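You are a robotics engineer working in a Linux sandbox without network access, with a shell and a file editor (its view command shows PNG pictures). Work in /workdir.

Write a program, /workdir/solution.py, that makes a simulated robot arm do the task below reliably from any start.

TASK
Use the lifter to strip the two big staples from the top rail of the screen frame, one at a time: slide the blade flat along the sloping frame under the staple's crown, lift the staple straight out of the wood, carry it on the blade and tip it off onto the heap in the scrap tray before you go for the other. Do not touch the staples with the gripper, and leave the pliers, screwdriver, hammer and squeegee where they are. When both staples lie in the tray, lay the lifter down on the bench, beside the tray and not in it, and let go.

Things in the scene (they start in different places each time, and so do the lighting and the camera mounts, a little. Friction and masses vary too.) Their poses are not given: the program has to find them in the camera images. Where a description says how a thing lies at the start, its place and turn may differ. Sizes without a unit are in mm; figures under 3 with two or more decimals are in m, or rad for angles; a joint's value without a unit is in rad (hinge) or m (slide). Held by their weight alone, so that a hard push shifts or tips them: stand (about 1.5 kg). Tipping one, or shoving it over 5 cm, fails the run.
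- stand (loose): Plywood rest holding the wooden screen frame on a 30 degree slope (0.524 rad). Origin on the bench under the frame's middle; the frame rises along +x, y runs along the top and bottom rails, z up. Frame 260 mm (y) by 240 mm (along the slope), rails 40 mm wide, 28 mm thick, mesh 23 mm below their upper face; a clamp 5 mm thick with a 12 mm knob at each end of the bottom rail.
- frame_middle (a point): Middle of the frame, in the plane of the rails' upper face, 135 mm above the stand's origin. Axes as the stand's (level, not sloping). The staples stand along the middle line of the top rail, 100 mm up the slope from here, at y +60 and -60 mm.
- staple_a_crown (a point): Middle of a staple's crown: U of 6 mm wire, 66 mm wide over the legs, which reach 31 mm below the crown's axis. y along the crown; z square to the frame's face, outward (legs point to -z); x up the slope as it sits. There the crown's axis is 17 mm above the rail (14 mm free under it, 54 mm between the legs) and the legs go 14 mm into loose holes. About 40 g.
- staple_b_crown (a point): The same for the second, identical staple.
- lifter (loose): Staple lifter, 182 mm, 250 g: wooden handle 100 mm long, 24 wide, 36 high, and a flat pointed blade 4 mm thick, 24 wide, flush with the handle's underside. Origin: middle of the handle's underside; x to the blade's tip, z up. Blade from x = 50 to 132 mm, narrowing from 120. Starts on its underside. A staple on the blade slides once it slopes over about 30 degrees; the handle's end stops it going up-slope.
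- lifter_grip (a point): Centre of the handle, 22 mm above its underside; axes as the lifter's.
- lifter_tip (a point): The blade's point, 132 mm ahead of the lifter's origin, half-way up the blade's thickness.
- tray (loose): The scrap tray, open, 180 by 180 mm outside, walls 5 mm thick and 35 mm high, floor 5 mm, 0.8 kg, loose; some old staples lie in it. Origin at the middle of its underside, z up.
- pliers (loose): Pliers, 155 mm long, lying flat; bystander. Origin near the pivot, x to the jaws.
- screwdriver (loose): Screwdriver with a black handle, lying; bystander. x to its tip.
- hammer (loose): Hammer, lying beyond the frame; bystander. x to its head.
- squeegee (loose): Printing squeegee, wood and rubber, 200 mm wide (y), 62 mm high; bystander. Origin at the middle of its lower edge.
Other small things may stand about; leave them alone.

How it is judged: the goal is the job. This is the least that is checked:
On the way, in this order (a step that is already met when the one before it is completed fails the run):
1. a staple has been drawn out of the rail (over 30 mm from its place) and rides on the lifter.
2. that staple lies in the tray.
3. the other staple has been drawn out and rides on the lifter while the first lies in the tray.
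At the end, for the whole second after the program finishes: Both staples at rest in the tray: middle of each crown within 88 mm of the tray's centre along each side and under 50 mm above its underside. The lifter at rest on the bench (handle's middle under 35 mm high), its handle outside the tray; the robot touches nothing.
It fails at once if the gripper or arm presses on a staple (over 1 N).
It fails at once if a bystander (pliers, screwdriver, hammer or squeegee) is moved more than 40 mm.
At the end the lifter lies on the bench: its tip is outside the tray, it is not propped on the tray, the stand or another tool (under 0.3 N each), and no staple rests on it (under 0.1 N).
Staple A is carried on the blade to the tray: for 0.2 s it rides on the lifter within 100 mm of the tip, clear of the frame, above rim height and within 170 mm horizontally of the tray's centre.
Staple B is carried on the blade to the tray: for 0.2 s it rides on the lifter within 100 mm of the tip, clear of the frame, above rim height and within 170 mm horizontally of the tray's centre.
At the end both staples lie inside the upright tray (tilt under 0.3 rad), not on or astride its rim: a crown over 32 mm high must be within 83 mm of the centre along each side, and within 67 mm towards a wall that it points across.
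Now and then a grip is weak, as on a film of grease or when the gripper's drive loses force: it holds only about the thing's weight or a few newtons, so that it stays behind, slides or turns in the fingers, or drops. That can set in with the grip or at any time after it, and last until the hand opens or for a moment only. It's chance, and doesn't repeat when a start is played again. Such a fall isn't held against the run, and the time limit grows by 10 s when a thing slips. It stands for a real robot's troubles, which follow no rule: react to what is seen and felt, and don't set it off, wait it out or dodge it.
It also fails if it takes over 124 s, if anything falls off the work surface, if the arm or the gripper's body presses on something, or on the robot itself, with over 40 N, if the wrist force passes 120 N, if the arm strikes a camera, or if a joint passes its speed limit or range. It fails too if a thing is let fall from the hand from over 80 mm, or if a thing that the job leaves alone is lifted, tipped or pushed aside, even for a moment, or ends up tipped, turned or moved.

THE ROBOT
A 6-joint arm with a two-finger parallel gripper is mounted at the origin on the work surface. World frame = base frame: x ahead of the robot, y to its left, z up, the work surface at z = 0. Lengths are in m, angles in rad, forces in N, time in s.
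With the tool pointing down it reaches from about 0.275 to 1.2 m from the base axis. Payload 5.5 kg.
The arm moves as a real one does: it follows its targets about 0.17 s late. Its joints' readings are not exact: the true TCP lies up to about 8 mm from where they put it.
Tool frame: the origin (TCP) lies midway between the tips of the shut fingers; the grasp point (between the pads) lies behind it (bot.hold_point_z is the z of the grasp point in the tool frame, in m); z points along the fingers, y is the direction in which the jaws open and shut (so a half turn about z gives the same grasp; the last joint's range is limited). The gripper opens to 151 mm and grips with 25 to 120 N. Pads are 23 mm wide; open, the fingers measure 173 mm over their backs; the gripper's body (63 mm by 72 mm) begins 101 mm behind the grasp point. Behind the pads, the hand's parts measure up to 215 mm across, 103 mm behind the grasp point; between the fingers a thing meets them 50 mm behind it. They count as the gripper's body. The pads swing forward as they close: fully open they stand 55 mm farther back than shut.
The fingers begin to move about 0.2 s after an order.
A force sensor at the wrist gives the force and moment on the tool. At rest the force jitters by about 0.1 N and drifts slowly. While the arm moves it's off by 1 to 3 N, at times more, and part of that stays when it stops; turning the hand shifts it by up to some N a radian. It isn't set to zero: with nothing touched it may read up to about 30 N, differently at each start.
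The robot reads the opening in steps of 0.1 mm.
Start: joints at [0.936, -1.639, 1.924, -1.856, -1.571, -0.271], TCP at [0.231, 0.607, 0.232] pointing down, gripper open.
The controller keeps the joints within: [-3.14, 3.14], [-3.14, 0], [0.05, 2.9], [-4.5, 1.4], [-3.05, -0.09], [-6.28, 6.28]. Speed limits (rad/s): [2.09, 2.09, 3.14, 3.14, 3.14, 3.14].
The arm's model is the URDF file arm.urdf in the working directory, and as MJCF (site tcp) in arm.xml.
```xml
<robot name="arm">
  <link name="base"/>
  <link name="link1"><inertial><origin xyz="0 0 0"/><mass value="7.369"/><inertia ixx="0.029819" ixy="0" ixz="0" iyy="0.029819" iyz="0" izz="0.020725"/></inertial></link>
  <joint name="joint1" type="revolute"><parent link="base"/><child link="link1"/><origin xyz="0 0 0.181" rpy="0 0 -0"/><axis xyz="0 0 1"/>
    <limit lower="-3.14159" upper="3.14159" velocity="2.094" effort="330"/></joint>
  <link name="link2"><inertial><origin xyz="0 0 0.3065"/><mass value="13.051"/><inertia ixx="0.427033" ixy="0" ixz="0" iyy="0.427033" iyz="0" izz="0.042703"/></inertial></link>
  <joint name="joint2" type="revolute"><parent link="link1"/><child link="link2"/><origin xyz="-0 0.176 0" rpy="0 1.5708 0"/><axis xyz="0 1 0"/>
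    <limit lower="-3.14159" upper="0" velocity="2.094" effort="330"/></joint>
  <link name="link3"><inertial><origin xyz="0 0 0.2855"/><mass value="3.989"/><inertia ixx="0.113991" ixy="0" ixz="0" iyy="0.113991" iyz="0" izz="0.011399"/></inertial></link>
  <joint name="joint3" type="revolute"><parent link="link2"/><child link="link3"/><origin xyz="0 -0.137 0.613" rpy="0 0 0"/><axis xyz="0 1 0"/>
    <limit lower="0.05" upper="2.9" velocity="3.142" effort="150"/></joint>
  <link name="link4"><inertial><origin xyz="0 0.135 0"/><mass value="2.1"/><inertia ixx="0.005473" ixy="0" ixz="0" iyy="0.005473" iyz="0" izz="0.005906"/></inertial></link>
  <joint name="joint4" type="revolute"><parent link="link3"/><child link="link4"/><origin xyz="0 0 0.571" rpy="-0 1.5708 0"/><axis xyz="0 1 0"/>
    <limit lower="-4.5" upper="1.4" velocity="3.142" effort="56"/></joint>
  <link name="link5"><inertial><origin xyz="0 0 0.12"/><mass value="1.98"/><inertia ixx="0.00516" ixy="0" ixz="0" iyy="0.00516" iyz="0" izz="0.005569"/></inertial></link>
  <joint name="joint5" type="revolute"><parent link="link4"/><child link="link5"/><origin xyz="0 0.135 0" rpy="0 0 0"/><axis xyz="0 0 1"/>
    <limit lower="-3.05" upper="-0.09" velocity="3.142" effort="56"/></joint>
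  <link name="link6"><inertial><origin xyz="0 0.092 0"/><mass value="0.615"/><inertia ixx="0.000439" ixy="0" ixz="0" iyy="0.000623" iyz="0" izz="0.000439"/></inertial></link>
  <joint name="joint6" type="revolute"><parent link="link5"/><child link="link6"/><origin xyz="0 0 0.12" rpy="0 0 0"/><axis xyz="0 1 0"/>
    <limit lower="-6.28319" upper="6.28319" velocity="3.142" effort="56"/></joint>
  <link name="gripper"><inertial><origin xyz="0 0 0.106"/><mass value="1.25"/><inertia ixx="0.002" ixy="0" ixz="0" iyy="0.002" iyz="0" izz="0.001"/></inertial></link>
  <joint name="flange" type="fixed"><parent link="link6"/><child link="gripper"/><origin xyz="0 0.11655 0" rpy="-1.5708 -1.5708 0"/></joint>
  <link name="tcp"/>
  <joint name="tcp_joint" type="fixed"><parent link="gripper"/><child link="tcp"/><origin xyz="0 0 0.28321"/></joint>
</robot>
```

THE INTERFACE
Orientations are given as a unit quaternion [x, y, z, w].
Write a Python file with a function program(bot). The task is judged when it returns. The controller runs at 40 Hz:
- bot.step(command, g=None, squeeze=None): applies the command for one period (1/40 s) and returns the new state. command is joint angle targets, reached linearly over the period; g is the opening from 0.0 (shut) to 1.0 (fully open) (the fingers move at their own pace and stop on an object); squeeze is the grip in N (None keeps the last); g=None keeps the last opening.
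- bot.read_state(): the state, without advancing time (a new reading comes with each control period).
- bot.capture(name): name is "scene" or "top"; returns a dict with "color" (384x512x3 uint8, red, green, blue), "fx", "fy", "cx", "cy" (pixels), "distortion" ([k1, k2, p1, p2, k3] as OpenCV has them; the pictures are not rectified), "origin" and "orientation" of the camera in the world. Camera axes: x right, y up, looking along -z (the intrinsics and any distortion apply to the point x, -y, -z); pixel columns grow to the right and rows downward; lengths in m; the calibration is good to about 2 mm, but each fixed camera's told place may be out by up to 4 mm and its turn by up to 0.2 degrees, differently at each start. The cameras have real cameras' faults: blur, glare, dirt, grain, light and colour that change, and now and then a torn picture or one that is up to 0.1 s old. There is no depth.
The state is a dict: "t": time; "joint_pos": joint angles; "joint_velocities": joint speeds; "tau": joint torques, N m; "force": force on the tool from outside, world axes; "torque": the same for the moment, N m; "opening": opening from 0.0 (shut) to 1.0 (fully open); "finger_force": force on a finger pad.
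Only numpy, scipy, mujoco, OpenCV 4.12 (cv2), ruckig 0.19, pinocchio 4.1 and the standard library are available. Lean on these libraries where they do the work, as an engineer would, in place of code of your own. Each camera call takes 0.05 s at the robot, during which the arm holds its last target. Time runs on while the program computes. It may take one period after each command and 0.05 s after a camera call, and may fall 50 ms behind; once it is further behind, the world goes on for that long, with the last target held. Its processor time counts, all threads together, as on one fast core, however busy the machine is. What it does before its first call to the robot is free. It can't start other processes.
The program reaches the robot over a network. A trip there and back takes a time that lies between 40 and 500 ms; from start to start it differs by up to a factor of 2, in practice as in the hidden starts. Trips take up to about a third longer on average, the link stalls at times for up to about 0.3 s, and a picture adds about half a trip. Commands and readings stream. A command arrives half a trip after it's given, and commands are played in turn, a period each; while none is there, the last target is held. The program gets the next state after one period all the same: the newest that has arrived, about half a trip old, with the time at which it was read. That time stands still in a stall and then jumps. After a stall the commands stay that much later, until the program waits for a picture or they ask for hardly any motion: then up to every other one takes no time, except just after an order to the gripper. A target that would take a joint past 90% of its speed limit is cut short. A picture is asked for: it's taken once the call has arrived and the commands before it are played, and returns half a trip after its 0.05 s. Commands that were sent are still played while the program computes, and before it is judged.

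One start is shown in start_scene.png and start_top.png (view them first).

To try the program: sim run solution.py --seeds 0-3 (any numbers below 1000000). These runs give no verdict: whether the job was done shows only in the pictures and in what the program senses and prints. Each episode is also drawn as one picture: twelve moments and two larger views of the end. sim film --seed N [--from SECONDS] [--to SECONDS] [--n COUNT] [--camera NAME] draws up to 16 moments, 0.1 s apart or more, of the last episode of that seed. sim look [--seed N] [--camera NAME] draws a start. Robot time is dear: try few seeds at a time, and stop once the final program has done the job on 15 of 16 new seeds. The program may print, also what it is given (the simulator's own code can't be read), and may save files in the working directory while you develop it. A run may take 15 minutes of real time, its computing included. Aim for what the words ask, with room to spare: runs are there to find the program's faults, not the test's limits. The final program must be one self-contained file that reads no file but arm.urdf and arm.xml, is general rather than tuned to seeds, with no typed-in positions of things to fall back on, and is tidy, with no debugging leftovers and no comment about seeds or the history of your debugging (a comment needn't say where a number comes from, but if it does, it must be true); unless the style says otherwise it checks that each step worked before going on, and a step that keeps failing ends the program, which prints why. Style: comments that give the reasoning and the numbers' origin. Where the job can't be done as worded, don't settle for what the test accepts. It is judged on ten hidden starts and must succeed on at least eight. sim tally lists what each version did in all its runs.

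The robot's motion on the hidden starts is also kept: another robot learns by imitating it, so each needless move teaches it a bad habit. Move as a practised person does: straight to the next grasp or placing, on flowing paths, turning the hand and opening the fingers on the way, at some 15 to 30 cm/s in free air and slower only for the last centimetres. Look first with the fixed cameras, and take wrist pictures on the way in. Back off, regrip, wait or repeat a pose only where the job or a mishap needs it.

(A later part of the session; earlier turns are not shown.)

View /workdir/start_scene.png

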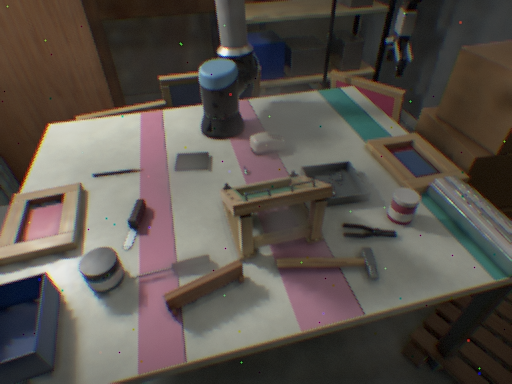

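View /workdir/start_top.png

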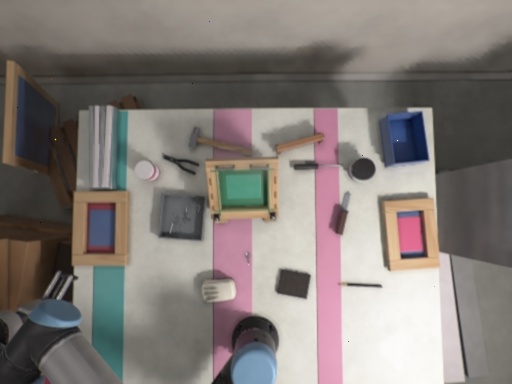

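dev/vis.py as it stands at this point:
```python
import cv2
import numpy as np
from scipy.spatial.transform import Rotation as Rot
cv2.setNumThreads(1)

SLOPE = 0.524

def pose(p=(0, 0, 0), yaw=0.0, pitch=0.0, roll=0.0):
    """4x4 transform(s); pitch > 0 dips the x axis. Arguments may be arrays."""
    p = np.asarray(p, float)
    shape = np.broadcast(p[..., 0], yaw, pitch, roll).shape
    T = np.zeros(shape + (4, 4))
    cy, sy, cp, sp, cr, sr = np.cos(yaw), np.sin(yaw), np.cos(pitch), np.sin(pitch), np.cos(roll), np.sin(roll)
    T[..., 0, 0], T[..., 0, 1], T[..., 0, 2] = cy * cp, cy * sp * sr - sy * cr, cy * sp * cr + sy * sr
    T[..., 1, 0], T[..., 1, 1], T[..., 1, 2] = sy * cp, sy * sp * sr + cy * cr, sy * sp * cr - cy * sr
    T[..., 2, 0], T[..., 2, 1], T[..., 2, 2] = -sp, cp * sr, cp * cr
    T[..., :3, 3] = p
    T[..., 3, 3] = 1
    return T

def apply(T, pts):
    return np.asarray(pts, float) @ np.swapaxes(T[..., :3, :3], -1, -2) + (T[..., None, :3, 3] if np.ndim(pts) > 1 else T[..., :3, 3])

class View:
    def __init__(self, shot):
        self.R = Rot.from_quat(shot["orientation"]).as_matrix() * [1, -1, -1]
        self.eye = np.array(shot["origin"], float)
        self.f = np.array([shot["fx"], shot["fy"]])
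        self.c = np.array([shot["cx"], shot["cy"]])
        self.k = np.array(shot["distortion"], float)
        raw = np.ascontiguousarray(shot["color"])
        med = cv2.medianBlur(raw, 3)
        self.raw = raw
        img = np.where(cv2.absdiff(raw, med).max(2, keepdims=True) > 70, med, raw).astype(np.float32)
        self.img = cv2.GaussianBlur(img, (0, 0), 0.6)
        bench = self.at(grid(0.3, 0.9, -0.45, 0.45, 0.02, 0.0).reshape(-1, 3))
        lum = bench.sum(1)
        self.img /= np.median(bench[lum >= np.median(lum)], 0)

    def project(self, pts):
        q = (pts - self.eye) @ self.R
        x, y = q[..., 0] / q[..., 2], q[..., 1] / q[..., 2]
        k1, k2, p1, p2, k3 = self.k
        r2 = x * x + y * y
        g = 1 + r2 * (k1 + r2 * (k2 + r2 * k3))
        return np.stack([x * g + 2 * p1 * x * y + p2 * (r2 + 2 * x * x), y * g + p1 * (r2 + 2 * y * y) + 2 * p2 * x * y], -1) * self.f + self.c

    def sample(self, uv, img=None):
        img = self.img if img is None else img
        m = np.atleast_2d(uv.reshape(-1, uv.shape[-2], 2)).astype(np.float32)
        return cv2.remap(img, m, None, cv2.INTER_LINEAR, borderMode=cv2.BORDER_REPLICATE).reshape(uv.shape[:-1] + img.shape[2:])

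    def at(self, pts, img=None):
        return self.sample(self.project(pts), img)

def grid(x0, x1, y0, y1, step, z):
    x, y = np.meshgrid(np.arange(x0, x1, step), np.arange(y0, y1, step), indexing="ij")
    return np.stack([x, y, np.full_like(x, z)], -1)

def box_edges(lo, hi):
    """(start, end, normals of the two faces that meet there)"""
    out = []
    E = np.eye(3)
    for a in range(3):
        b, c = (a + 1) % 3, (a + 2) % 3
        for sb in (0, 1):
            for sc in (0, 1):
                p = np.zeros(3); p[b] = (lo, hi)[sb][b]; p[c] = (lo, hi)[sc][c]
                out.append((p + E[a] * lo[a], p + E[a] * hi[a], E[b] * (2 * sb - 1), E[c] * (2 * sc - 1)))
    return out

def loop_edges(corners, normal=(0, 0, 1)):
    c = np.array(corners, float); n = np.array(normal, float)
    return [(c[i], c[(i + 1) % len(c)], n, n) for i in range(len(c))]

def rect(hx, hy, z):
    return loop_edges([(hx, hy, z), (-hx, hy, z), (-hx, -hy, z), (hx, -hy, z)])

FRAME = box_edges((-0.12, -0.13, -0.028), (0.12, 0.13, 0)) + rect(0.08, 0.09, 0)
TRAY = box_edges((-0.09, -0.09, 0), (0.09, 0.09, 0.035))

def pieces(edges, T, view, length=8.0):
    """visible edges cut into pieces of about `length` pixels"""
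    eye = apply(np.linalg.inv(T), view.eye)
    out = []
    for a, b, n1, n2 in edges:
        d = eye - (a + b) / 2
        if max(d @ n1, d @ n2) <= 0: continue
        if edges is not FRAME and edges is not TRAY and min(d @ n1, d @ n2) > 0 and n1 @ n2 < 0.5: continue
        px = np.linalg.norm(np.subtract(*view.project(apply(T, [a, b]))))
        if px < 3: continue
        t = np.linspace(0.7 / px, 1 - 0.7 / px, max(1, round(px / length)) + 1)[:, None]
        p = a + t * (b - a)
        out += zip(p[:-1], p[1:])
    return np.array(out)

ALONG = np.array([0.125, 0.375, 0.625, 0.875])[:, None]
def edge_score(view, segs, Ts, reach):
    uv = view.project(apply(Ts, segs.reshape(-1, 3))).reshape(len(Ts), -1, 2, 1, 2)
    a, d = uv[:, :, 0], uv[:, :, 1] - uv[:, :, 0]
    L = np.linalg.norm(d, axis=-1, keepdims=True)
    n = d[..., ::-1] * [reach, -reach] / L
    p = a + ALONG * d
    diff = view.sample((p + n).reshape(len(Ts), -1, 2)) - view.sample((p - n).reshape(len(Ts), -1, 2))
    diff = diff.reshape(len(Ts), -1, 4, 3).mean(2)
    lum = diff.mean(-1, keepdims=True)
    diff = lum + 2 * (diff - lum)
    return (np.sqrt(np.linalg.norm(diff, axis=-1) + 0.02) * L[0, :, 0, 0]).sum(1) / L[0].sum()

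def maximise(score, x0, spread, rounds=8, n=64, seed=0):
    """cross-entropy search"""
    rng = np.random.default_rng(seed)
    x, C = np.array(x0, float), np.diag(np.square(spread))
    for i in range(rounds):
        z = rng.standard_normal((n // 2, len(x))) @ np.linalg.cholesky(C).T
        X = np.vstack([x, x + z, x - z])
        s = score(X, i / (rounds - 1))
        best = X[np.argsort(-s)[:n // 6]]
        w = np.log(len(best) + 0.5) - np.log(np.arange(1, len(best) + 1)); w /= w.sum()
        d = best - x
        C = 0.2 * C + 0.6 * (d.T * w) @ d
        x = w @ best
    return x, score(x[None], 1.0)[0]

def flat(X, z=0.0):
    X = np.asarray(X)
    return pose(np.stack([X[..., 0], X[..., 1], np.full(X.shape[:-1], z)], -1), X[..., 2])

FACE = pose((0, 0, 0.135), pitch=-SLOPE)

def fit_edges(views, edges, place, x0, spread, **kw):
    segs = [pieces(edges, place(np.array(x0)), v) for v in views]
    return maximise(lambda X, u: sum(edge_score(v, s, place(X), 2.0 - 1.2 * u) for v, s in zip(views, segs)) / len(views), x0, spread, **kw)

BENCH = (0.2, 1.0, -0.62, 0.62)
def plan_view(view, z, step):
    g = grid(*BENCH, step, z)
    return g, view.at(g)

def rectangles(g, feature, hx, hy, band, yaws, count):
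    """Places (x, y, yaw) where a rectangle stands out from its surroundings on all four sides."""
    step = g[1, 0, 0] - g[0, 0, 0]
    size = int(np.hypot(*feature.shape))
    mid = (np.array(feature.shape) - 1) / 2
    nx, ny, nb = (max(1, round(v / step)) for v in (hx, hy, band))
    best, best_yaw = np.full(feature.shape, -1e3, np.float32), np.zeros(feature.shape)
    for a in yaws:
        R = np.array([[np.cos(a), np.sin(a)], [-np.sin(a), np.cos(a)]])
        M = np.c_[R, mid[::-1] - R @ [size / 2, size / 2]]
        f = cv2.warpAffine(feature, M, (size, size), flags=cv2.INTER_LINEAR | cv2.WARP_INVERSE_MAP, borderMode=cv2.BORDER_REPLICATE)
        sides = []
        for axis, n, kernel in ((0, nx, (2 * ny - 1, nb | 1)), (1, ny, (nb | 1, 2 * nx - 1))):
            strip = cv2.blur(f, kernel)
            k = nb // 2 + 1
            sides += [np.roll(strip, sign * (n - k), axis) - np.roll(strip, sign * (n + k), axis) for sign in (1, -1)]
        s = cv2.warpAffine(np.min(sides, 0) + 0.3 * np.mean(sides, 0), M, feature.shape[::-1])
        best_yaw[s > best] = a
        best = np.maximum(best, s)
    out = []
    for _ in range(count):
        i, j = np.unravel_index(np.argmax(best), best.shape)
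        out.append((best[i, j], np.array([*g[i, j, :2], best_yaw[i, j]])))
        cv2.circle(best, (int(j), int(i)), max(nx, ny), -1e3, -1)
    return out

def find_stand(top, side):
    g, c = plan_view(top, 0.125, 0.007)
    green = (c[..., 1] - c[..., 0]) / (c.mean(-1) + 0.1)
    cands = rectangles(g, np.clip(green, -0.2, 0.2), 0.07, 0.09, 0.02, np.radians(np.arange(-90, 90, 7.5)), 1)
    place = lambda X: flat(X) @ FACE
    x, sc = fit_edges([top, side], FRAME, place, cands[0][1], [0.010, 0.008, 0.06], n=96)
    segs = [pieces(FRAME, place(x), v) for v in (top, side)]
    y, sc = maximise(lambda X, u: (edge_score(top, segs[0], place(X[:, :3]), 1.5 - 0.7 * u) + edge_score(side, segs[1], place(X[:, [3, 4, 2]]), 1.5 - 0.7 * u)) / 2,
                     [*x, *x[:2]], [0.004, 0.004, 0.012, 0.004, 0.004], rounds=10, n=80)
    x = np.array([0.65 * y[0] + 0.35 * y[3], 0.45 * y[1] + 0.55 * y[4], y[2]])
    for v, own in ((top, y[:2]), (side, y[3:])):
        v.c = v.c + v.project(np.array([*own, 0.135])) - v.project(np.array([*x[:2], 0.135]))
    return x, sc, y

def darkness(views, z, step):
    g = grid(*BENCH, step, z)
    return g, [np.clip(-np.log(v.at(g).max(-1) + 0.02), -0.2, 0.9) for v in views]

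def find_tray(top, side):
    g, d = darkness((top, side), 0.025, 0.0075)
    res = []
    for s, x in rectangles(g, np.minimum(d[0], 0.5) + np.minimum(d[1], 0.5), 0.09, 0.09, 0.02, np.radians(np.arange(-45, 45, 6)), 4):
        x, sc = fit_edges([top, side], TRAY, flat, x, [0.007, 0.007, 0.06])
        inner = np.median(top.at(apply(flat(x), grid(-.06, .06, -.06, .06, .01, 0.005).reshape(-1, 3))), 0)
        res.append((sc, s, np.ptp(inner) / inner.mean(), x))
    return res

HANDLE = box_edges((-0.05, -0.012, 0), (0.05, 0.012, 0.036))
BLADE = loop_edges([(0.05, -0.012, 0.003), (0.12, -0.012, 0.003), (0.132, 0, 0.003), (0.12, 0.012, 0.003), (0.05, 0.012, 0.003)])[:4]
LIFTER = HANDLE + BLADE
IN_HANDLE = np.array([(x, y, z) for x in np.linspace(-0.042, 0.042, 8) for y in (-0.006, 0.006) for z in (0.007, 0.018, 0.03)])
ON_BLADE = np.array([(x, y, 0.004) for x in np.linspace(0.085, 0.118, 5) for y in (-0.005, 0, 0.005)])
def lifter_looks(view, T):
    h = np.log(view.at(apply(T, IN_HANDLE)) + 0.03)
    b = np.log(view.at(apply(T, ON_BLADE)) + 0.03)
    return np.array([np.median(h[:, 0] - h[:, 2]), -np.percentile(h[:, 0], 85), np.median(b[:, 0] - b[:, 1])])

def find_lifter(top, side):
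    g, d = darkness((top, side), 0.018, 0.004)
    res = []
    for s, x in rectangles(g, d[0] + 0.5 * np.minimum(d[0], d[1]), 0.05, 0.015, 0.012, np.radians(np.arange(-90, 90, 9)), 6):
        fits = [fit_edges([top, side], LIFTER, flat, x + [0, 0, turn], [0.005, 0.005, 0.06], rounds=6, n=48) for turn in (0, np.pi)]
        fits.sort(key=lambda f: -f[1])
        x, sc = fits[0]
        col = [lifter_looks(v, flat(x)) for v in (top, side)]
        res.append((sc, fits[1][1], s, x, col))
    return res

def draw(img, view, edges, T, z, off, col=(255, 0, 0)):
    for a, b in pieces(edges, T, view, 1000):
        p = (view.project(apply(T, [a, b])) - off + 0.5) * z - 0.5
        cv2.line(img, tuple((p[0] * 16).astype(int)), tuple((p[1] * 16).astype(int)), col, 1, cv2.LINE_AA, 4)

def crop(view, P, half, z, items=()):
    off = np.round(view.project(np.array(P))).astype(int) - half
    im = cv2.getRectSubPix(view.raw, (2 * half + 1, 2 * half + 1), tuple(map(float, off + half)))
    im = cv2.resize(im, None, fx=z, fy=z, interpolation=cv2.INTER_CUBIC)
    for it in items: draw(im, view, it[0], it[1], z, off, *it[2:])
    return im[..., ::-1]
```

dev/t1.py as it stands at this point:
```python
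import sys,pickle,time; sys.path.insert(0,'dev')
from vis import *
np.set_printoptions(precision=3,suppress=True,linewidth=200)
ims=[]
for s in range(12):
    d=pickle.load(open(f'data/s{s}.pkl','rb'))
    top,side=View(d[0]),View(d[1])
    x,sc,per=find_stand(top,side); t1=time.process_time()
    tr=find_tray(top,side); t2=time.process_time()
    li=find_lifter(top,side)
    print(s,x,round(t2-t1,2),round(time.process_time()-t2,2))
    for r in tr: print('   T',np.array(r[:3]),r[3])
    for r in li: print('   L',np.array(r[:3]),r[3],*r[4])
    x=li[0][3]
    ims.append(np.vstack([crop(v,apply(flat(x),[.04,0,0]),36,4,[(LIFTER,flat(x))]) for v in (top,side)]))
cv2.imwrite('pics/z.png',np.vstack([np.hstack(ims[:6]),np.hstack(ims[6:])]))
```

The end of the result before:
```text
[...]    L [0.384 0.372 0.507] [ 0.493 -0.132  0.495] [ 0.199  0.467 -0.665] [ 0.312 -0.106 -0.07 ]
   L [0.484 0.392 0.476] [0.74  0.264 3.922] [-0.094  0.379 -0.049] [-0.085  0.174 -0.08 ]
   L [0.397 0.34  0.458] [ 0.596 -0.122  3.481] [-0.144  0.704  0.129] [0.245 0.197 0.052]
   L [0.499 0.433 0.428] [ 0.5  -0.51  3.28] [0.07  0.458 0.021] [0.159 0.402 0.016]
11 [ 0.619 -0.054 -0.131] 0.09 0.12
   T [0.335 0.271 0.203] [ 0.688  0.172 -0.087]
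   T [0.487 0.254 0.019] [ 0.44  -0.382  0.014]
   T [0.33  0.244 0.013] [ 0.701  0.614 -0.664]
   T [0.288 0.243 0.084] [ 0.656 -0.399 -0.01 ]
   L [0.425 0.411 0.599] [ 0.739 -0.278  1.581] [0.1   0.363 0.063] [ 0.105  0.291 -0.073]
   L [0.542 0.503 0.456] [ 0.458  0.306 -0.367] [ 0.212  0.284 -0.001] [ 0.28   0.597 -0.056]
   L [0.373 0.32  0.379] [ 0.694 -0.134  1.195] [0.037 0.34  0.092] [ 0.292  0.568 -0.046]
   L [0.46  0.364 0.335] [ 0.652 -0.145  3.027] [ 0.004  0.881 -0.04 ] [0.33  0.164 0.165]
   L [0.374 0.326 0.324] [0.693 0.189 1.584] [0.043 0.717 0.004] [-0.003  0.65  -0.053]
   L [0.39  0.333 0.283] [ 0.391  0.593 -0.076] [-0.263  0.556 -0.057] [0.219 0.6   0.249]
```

```bash
cd /workdir; cat > dev/t2.py <<'E'
import sys,pickle,time; sys.path.insert(0,'dev')
from vis import *
def ramp(x,a,b): return np.clip((x-a)/(b-a),0,1)
def brown(v):
    L=np.log(v.img+0.03); S=np.log(cv2.GaussianBlur(v.img,(0,0),0.9)+0.03)
    gb=S[...,1]-S[...,2]; rg=S[...,0]-S[...,1]
    return ramp(rg,0.04,0.14)*ramp(gb,-0.12,-0.02)*ramp(-L[...,0],0.12,0.5)
ims=[]
for s in range(12):
    d=pickle.load(open(f'data/s{s}.pkl','rb'))
    top,side=View(d[0]),View(d[1]); find_stand(top,side)
    g=grid(*BENCH,0.004,0.018)
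    a,b=top.at(g,brown(top)),side.at(g,brown(side))
    ims.append(np.dstack([a*b,b,a])[::-1,::-1]*255)
cv2.imwrite('pics/z.png',cv2.resize(np.vstack([np.hstack(ims[i:i+4]) for i in (0,4,8)]),None,fx=1.5,fy=1.5))
E
python dev/t2.py
```

View /workdir/pics/z.png

```text
[ WARN:0@1.714] global loadsave.cpp:1063 imwrite_ Unsupported depth image for selected encoder is fallbacked to CV_8U.
```

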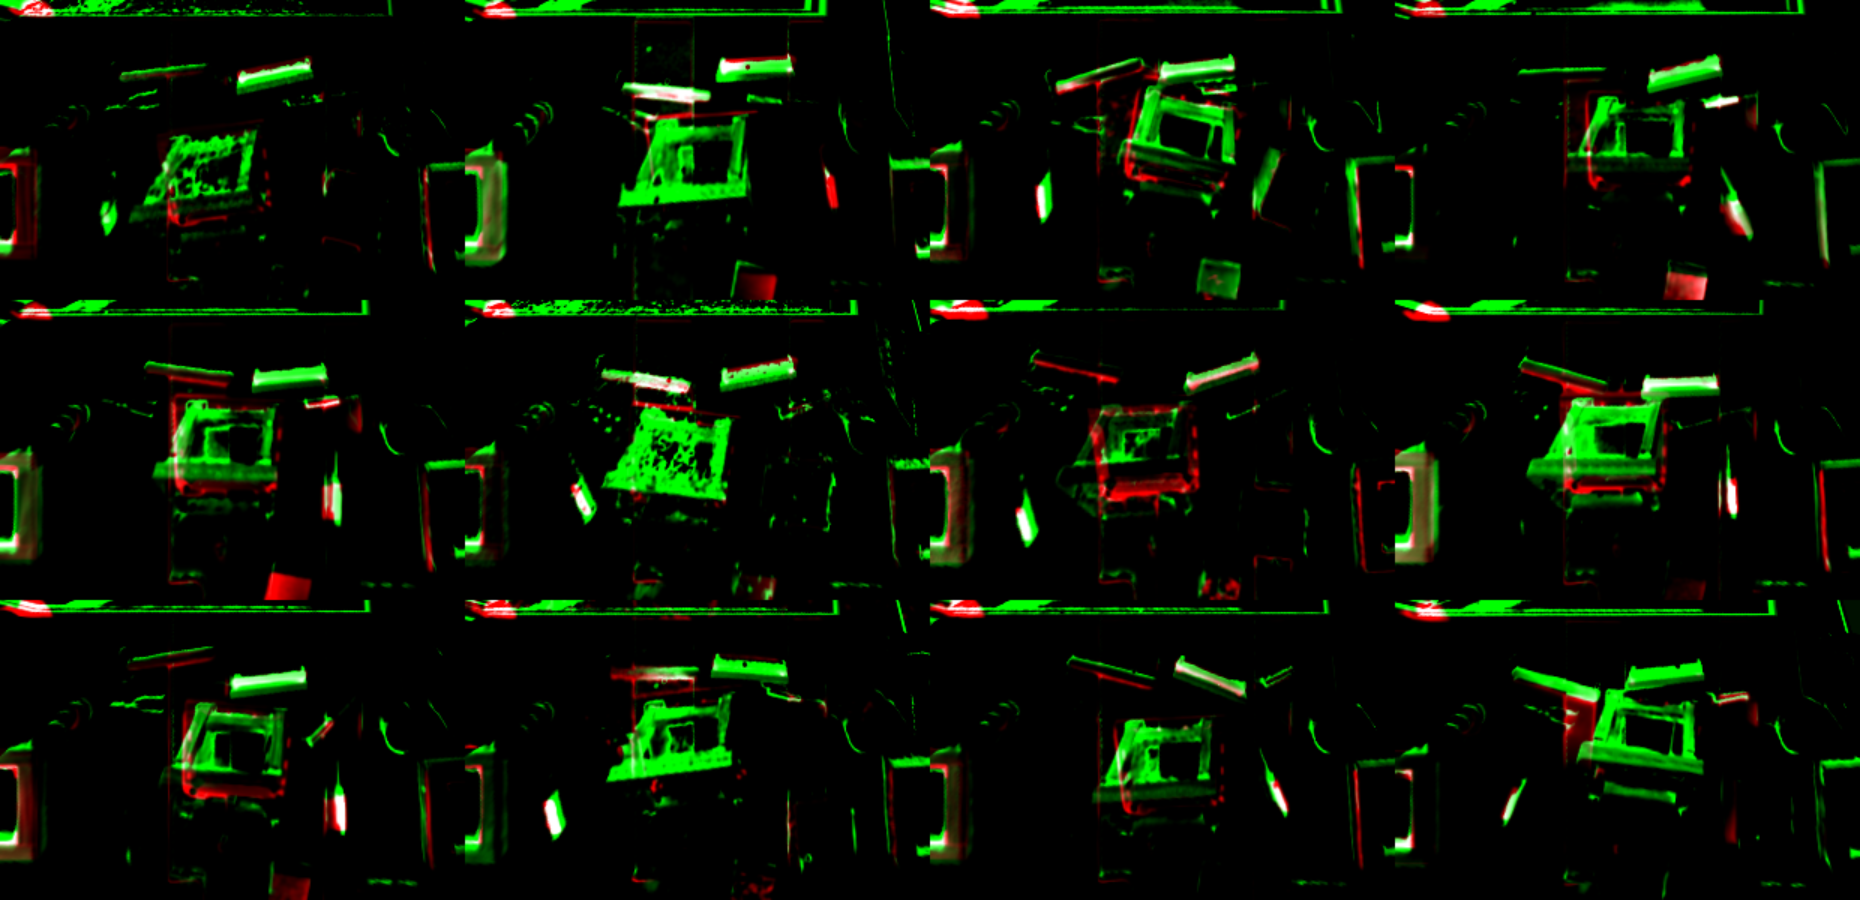

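```bash
cd /workdir; python - <<'E'
s=open('dev/vis.py').read()
a=s.index('def lifter_looks(');b=s.index('def draw(')
s=s[:a]+'''def ramp(x, a, b):
    return np.clip((x - a) / (b - a), 0, 1)

def brown(v):
    S = np.log(cv2.GaussianBlur(v.img, (0, 0), 0.7) + 0.03)
    return (0.3 + 0.7 * ramp(S[..., 0] - S[..., 1], 0.03, 0.14)) * ramp(S[..., 1] - S[..., 2], -0.13, -0.03) * ramp(-np.log(v.img[..., 0] + 0.03), 0.1, 0.5)

def lifter_score(views, T0):
    parts = [(v, pieces(HANDLE, T0, v), pieces(BLADE, T0, v)) for v in views]
    def score(Ts, u):
        r = 2.0 - 1.1 * u
        return sum(0.6 * edge_score(v, h, Ts, r) + 0.4 * edge_score(v, b, Ts, r) + 0.15 * v.at(apply(Ts, IN_HANDLE), v.brown).mean(1) for v, h, b in parts) / len(views)
    return score

def find_lifter(top, side):
    g = grid(*BENCH, 0.004, 0.018)
    for v in (top, side): v.brown = brown(v)
    res = []
    for s, x in rectangles(g, top.at(g, top.brown) + side.at(g, side.brown), 0.055, 0.016, 0.012, np.radians(np.arange(-90, 90, 9)), 6):
        fits = []
        for turn in (0, np.pi):
            f = lifter_score((top, side), flat(x + [0, 0, turn]))
            fits.append(maximise(lambda X, u: f(flat(X), u), x + [0, 0, turn], [0.007, 0.007, 0.08], rounds=7, n=48))
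        fits.sort(key=lambda f: -f[1])
        x, sc = fits[0]
        col = [np.array([v.at(apply(flat(x), p), v.brown).mean() for v in (top, side)]) for p in (IN_HANDLE, ON_BLADE)]
        res.append((sc, fits[1][1], s, x, col))
    return sorted(res, key=lambda r: -r[0])

'''+s[b:]
open('dev/vis.py','w').write(s)
E
sed -i 's/for r in tr:/for r in sorted(tr,key=lambda r:-r[0])[:0]:/; s/for r in li:/for r in li[:3]:/' dev/t1.py; python dev/t1.py
```

View /workdir/pics/z.png

```text
0 [0.519 0.029 0.137] 0.08 0.17
   L [0.653 0.532 0.451] [ 0.823 -0.163  1.731] [0.544 0.729] [0.58  0.196]
   L [0.645 0.588 0.565] [ 0.802 -0.065 -1.312] [0.646 0.783] [0.435 0.202]
   L [0.567 0.53  0.557] [ 0.737 -0.193 -1.47 ] [0.317 0.356] [0.002 0.019]
1 [ 0.554 -0.025  0.077] 0.08 0.17
   L [0.769 0.637 0.6  ] [ 0.488 -0.36   0.158] [0.923 0.188] [0.158 0.   ]
   L [0.492 0.431 0.783] [0.752 0.075 1.505] [0.96  0.942] [0.198 0.978]
   L [0.48  0.472 0.583] [0.745 0.116 1.852] [0.765 0.689] [0.249 0.187]
2 [ 0.62  -0.059 -0.21 ] 0.08 0.17
   L [0.706 0.596 0.819] [0.464 0.319 0.089] [0.84  0.794] [0.195 0.157]
   L [0.591 0.511 0.46 ] [ 0.826 -0.145  1.575] [0.474 0.943] [0.444 0.323]
   L [0.535 0.523 0.479] [0.967 0.547 4.663] [0.966 0.705] [0.3   0.768]
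3 [ 0.611 -0.043 -0.01 ] 0.08 0.17
   L [0.624 0.576 0.858] [ 0.42  -0.306  0.423] [0.663 0.76 ] [0.019 0.519]
   L [0.606 0.592 0.647] [ 0.727 -0.253  1.651] [0.781 0.72 ] [0.151 0.388]
   L [0.484 0.47  0.525] [ 0.358  0.631 -1.502] [0.496 0.721] [0.097 0.047]
4 [ 0.598  0.001 -0.036] 0.08 0.17
   L [0.549 0.502 0.79 ] [ 0.462 -0.275  0.168] [0.722 0.833] [0.    0.004]
   L [0.545 0.541 0.605] [ 0.722 -0.241 -1.421] [0.815 0.522] [0.053 0.15 ]
   L [0.497 0.419 0.426] [ 0.705  0.063 -1.6  ] [0.337 0.789] [0.389 0.257]
5 [ 0.567  0.035 -0.115] 0.07 0.16
   L [0.814 0.638 1.089] [0.465 0.307 0.453] [0.936 0.704] [0.096 0.147]
   L [0.509 0.453 0.407] [ 0.822 -0.213  1.783] [0.426 0.839] [0.367 0.616]
   L [0.495 0.495 0.423] [0.351 0.613 1.886] [0.508 0.765] [0.246 0.584]
6 [0.591 0.033 0.07 ] 0.08 0.16
   L [0.725 0.604 0.932] [0.402 0.365 0.298] [0.907 0.847] [0.252 0.102]
   L [0.558 0.51  0.454] [ 0.815 -0.208  1.676] [0.685 0.508] [0.278 0.103]
   L [0.551 0.511 0.493] [ 0.788 -0.123 -1.067] [0.711 0.596] [0.232 0.161]
7 [ 0.608  0.023 -0.001] 0.08 0.16
   L [0.68  0.574 0.795] [ 0.477 -0.283  0.016] [0.98 0.82] [0.035 0.201]
   L [0.61  0.519 0.544] [ 0.778 -0.096 -1.478] [0.82  0.899] [0.586 0.418]
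   L [0.604 0.488 0.558] [ 0.78  -0.193  1.54 ] [0.716 0.92 ] [0.812 0.352]
8 [ 0.587 -0.017 -0.077] 0.07 0.16
   L [0.691 0.594 0.974] [ 0.432 -0.294  0.012] [0.978 0.904] [0.    0.199]
   L [0.604 0.486 0.56 ] [ 0.781 -0.049 -1.398] [0.788 0.946] [0.572 0.575]
   L [0.588 0.563 0.553] [ 0.788 -0.151  1.536] [0.617 0.934] [0.608 0.206]
9 [0.612 0.003 0.121] 0.07 0.16
   L [0.769 0.635 1.264] [0.421 0.385 0.268] [0.987 0.815] [0.106 0.15 ]
   L [0.518 0.462 0.418] [ 0.566 -0.047  2.076] [0.263 0.791] [0.    0.158]
   L [0.479 0.428 0.456] [ 0.562 -0.564 -1.483] [0.028 0.601] [0.064 0.631]
10 [ 0.553 -0.033  0.061] 0.07 0.15
   L [0.682 0.611 0.695] [ 0.477 -0.313  0.353] [0.862 0.709] [0.013 0.152]
   L [0.542 0.482 0.429] [ 0.802 -0.083 -1.722] [0.621 0.633] [0.138 0.055]
   L [0.476 0.46  0.418] [0.362 0.64  4.613] [0.338 0.734] [0.194 0.086]
11 [ 0.619 -0.054 -0.131] 0.07 0.15
   L [0.665 0.619 0.516] [ 0.458  0.306 -0.367] [0.578 0.769] [0.   0.23]
   L [0.527 0.522 0.685] [ 0.738 -0.277  1.59 ] [0.632 0.471] [0.    0.013]
   L [0.506 0.466 0.545] [ 0.956  0.538 -1.589] [0.919 0.528] [0.299 0.704]
```

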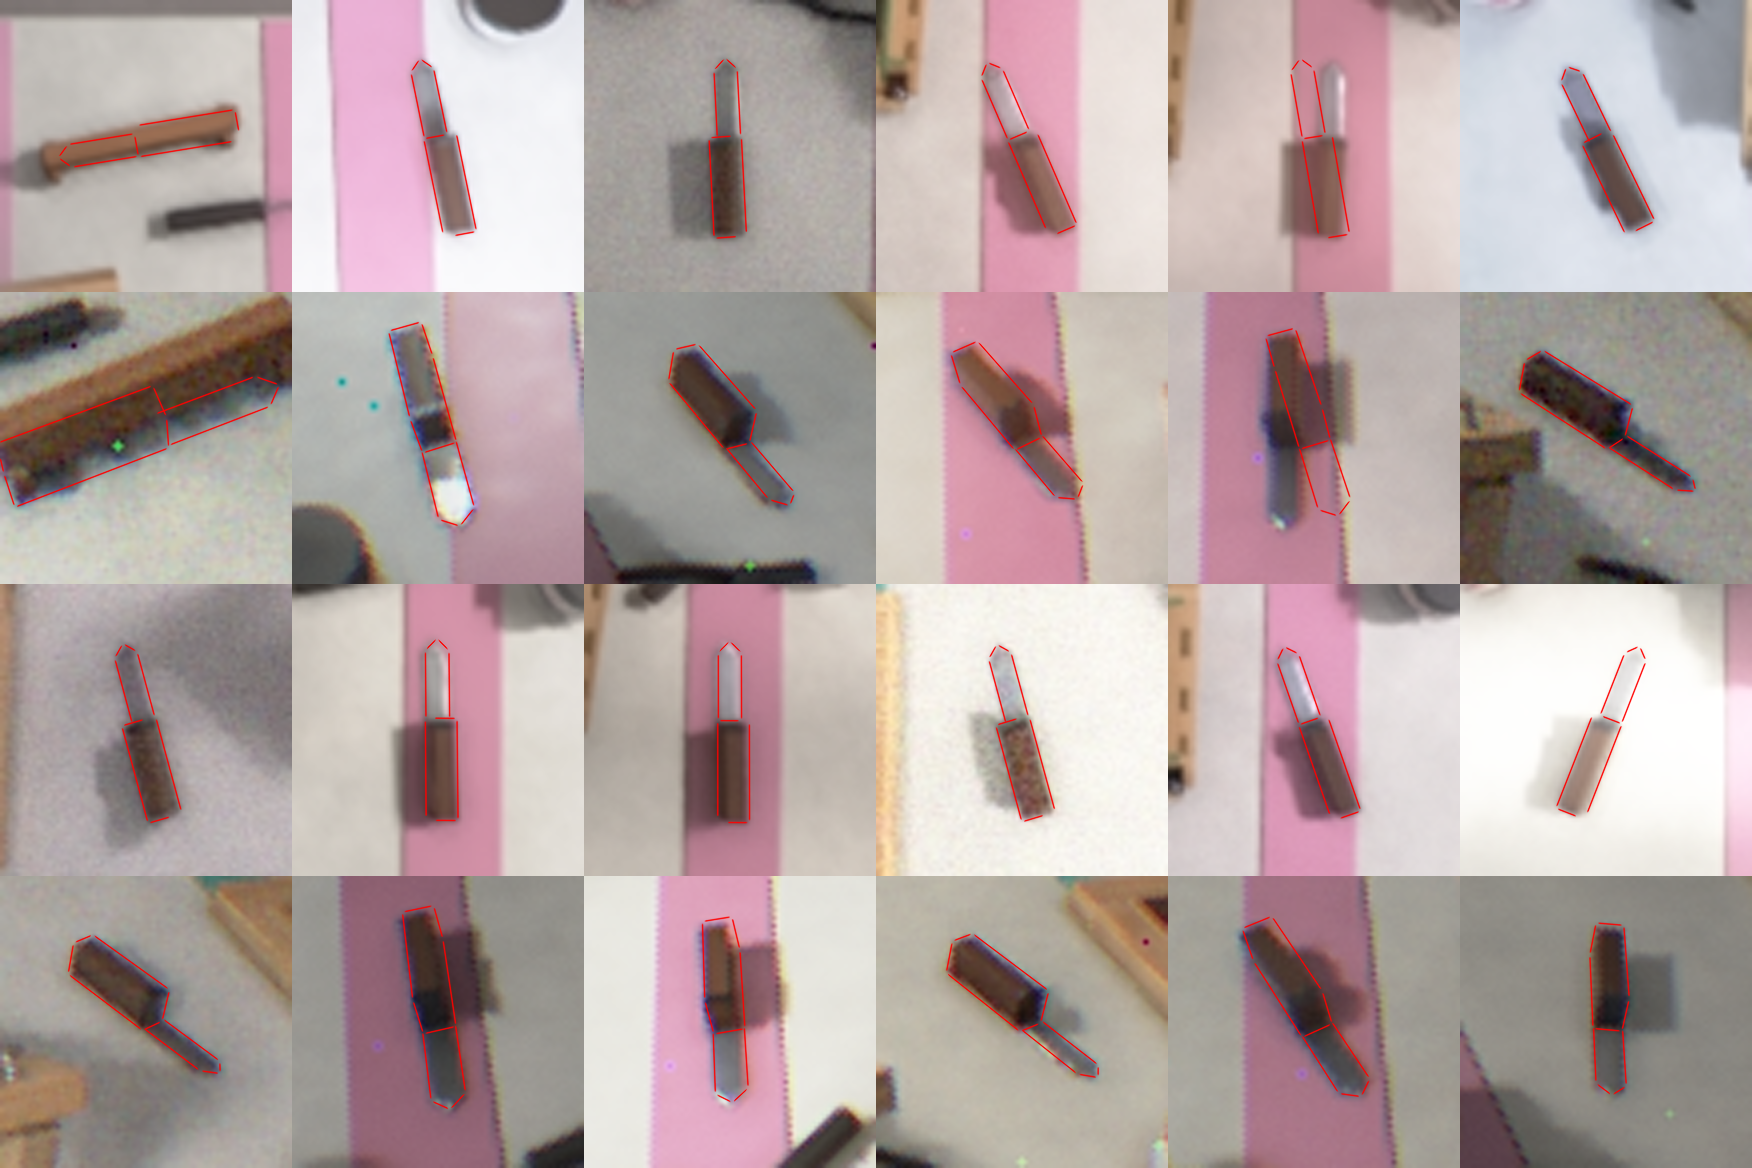

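```bash
cd /workdir; python - <<'E'
s=open('dev/vis.py').read()
a=s.index('def lifter_score(');b=s.index('def draw(')
s=s[:a]+'''PAST_HANDLE = np.array([(x, y, z) for x, z in ((-0.066, 0.03), (-0.076, 0.03), (0.08, 0.004), (0.095, 0.004), (0.11, 0.004)) for y in (-0.005, 0.005)])
def lifter_score(views, T0):
    parts = [(v, pieces(HANDLE, T0, v), pieces(BLADE, T0, v)) for v in views]
    def score(Ts, u):
        r = 2.0 - 1.1 * u
        s = sum(0.55 * edge_score(v, h, Ts, r) + 0.45 * edge_score(v, b, Ts, r) + 0.12 * v.at(apply(Ts, IN_HANDLE), v.brown).mean(1) for v, h, b in parts) / len(views)
        return s - 0.2 * views[0].at(apply(Ts, PAST_HANDLE), views[0].brown).mean(1)
    return score

def find_lifter(top, side):
    g = grid(*BENCH, 0.004, 0.018)
    for v in (top, side): v.brown = brown(v)
    res = []
    for s, x in rectangles(g, top.at(g, top.brown) + side.at(g, side.brown), 0.055, 0.016, 0.012, np.radians(np.arange(-90, 90, 9)), 10):
        fits = []
        for turn in (0, np.pi):
            x0 = x + [0, 0, turn]
            f = lifter_score((top, side), flat(x0))
            d = np.mgrid[-0.016:0.017:0.008, -0.012:0.013:0.004, -0.24:0.25:0.06].reshape(3, -1).T
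            X = x0 + d @ flat(x0)[:3, :3].T
            x0 = X[np.argmax(f(flat(X), 0.3))]
            fits.append(maximise(lambda X, u: f(flat(X), 0.4 + 0.6 * u), x0, [0.004, 0.004, 0.04], rounds=5, n=36))
        fits.sort(key=lambda f: -f[1])
        x, sc = fits[0]
        col = [np.array([v.at(apply(flat(x), p), v.brown).mean() for v in (top, side)]) for p in (IN_HANDLE, ON_BLADE)]
        res.append((sc, fits[1][1], s, x, col))
    return sorted(res, key=lambda r: -r[0])

'''+s[b:]
open('dev/vis.py','w').write(s)
E
python dev/t1.py
```

View /workdir/pics/z.png

```text
0 [0.519 0.029 0.137] 0.08 0.31
   L [0.562 0.461 0.451] [ 0.823 -0.164  1.71 ] [0.537 0.721] [0.501 0.169]
   L [0.544 0.518 0.565] [ 0.802 -0.063 -1.298] [0.646 0.757] [0.361 0.18 ]
   L [0.542 0.506 0.557] [ 0.737 -0.191 -1.479] [0.307 0.364] [0.002 0.019]
1 [ 0.554 -0.025  0.077] 0.07 0.28
   L [0.728 0.62  0.6  ] [ 0.488 -0.36   0.157] [0.922 0.188] [0.158 0.   ]
   L [0.436 0.39  0.583] [0.747 0.14  1.934] [0.644 0.639] [0.237 0.245]
   L [0.431 0.365 0.402] [ 0.826 -0.109 -1.475] [0.817 0.802] [0.325 0.31 ]
2 [ 0.62  -0.059 -0.21 ] 0.08 0.31
   L [0.655 0.545 0.819] [0.465 0.319 0.088] [0.836 0.795] [0.193 0.161]
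   L [0.546 0.541 0.412] [ 0.756 -0.155  1.603] [0.402 0.547] [0.041 0.   ]
   L [0.519 0.468 0.46 ] [ 0.824 -0.144  1.876] [0.421 0.941] [0.032 0.963]
3 [ 0.611 -0.043 -0.01 ] 0.09 0.32
   L [0.601 0.55  0.858] [ 0.42  -0.307  0.415] [0.652 0.754] [0.016 0.503]
   L [0.564 0.559 0.647] [ 0.727 -0.254  1.636] [0.777 0.708] [0.138 0.361]
   L [0.482 0.406 0.411] [ 0.828 -0.202  1.613] [0.436 0.845] [0.332 0.285]
4 [ 0.598  0.001 -0.036] 0.08 0.32
   L [0.528 0.484 0.79 ] [ 0.462 -0.275  0.166] [0.723 0.829] [0.    0.004]
   L [0.508 0.507 0.605] [ 0.722 -0.243  1.537] [0.73  0.468] [0.026 0.001]
   L [0.505 0.437 0.395] [ 0.804 -0.204  1.531] [0.246 0.939] [0.226 0.276]
5 [ 0.567  0.035 -0.115] 0.07 0.32
   L [0.774 0.579 1.089] [0.465 0.307 0.453] [0.935 0.704] [0.096 0.146]
   L [0.484 0.455 0.372] [ 0.533 -0.047 -0.154] [0.299 0.945] [0.3   0.976]
   L [0.448 0.43  0.723] [0.772 0.068 4.194] [0.778 0.767] [0.154 0.238]
6 [0.591 0.033 0.07 ] 0.08 0.29
   L [0.662 0.539 0.932] [0.401 0.365 0.295] [0.909 0.843] [0.252 0.105]
   L [0.507 0.439 0.454] [ 0.815 -0.208  1.667] [0.681 0.51 ] [0.242 0.068]
   L [0.485 0.48  0.493] [ 0.787 -0.114 -1.065] [0.738 0.633] [0.179 0.046]
7 [ 0.608  0.023 -0.001] 0.08 0.32
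   L [0.649 0.53  0.795] [ 0.477 -0.283  0.014] [0.98  0.822] [0.034 0.196]
   L [0.533 0.454 0.375] [ 0.495 -0.51   3.141] [0.448 0.376] [0.168 0.23 ]
   L [0.509 0.437 0.558] [ 0.774 -0.194  1.292] [0.652 0.875] [0.066 0.023]
8 [ 0.587 -0.017 -0.077] 0.08 0.3
   L [0.663 0.555 0.974] [ 0.432 -0.294  0.012] [0.978 0.9  ] [0.    0.197]
   L [0.532 0.501 0.495] [ 0.637 -0.227 -0.819] [0.473 0.448] [0.01  0.018]
   L [0.506 0.449 0.553] [ 0.787 -0.149  1.394] [0.569 0.867] [0.058 0.024]
9 [0.612 0.003 0.121] 0.08 0.31
   L [0.72  0.575 1.264] [0.421 0.385 0.27 ] [0.987 0.815] [0.106 0.148]
   L [0.503 0.492 0.413] [ 0.747 -0.221  4.523] [0.3   0.361] [0.075 0.054]
   L [0.502 0.43  0.418] [ 0.565 -0.047  2.068] [0.26  0.782] [0.    0.151]
10 [ 0.553 -0.033  0.061] 0.07 0.3
   L [0.657 0.577 0.695] [ 0.477 -0.313  0.355] [0.862 0.708] [0.014 0.157]
   L [0.59  0.5   0.351] [ 0.501 -0.51   3.174] [0.464 0.35 ] [0.255 0.292]
   L [0.507 0.457 0.429] [ 0.817 -0.085 -1.871] [0.406 0.716] [0.145 0.074]
11 [ 0.619 -0.054 -0.131] 0.07 0.27
   L [0.637 0.588 0.516] [ 0.458  0.306 -0.366] [0.578 0.766] [0.   0.23]
   L [0.507 0.495 0.685] [ 0.738 -0.278  1.585] [0.623 0.464] [0.    0.009]
   L [0.493 0.44  0.42 ] [ 0.652 -0.146  3.028] [0.3   0.442] [0.196 0.583]
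```

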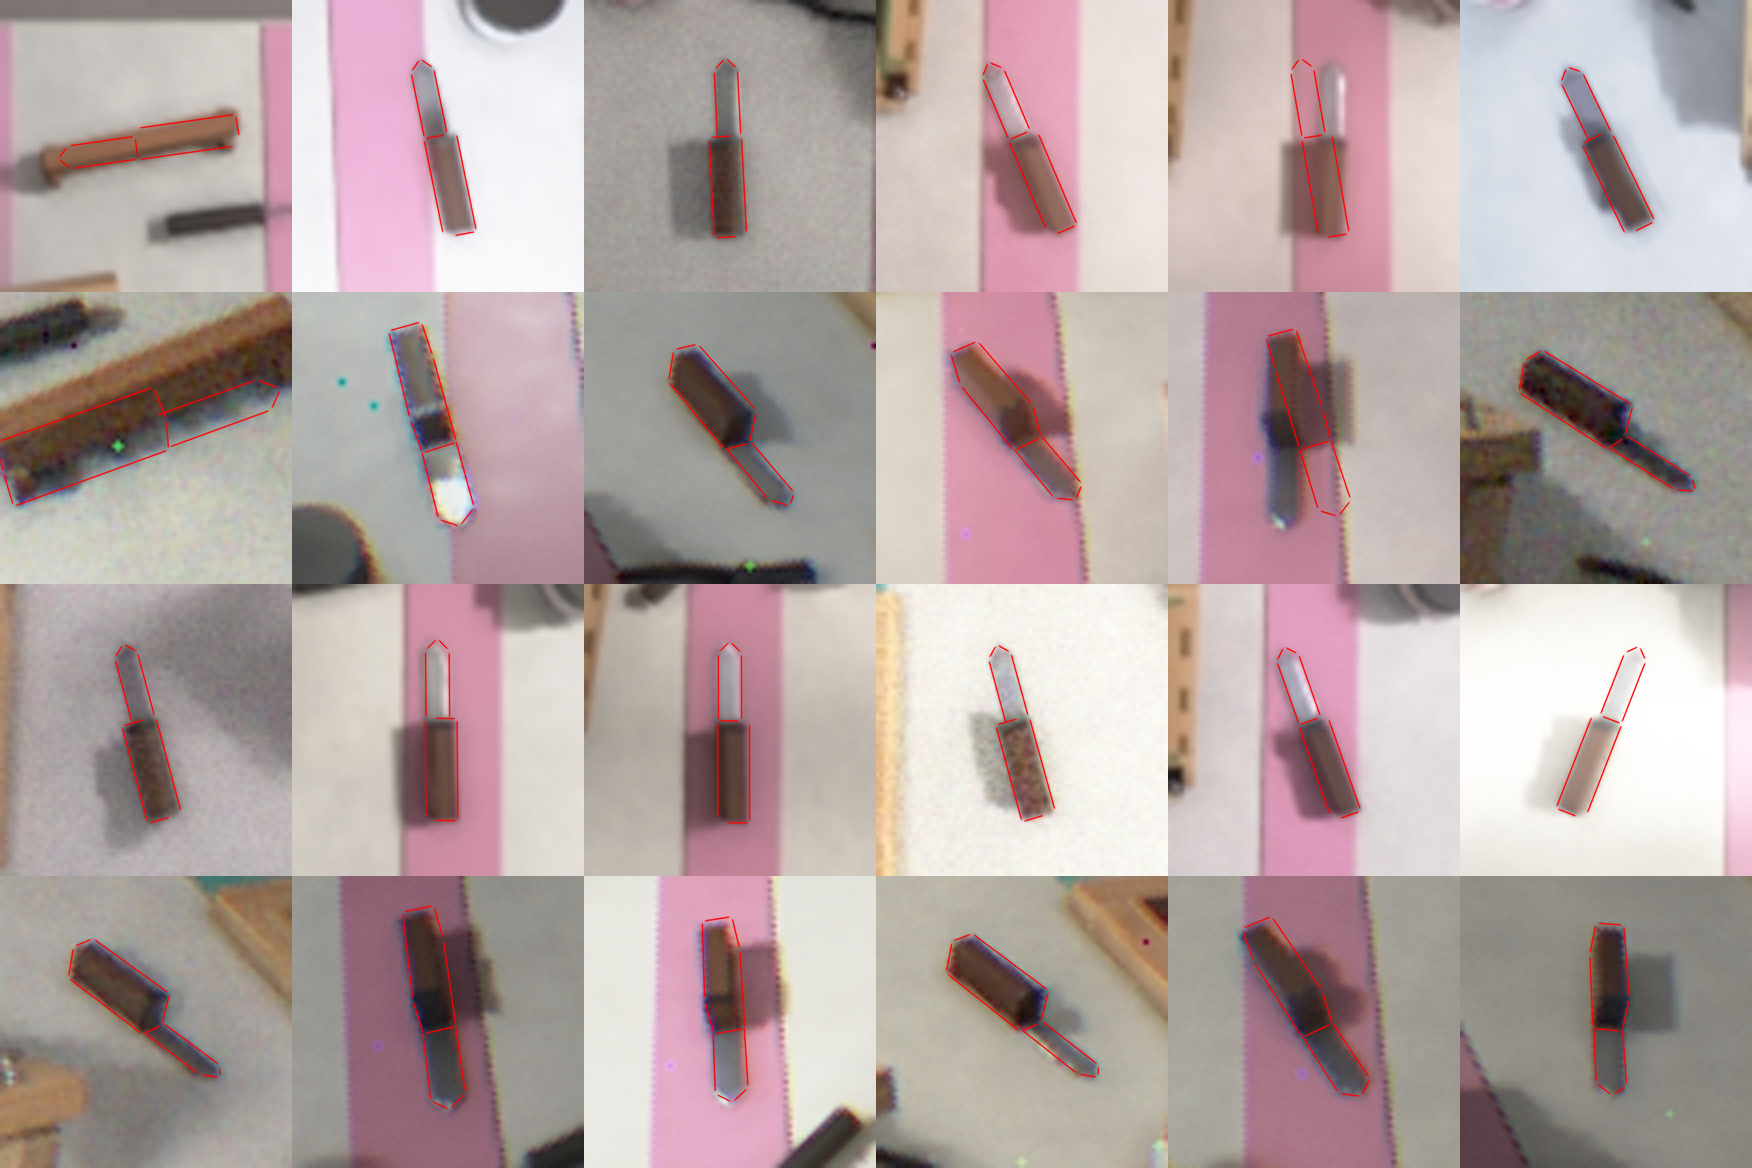

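```bash
cd /workdir; cat > dev/t2.py <<'E'
import sys,pickle,time; sys.path.insert(0,'dev')
from vis import *
ims=[]
for s,x0 in ((0,[.46,.32,0]),(4,[.47,-.29,0])):
    d=pickle.load(open(f'data/s{s}.pkl','rb'))
    top,side=View(d[0]),View(d[1]); find_stand(top,side)
    for v in (top,side): v.brown=brown(v)
    f=lifter_score((top,side),flat(x0))
    X=x0+np.mgrid[-.04:.04:.004,-.04:.04:.003,-.3:.3:.04].reshape(3,-1).T
    sc=np.concatenate([f(flat(c),1) for c in np.array_split(X,20)]); x=X[sc.argmax()]; print(x,sc.max())
    ims.append(np.hstack([crop(v,apply(flat(x),[.04,0,0]),36,5,it) for v in (top,side) for it in ([],[(LIFTER,flat(x))])]))
cv2.imwrite('pics/z.png',np.vstack(ims))
E
python dev/t2.py
```

View /workdir/pics/z.png

```text
[0.436 0.331 0.06 ] 0.48311215078801684
[ 0.462 -0.282 -0.06 ] 0.5804033321799353
```

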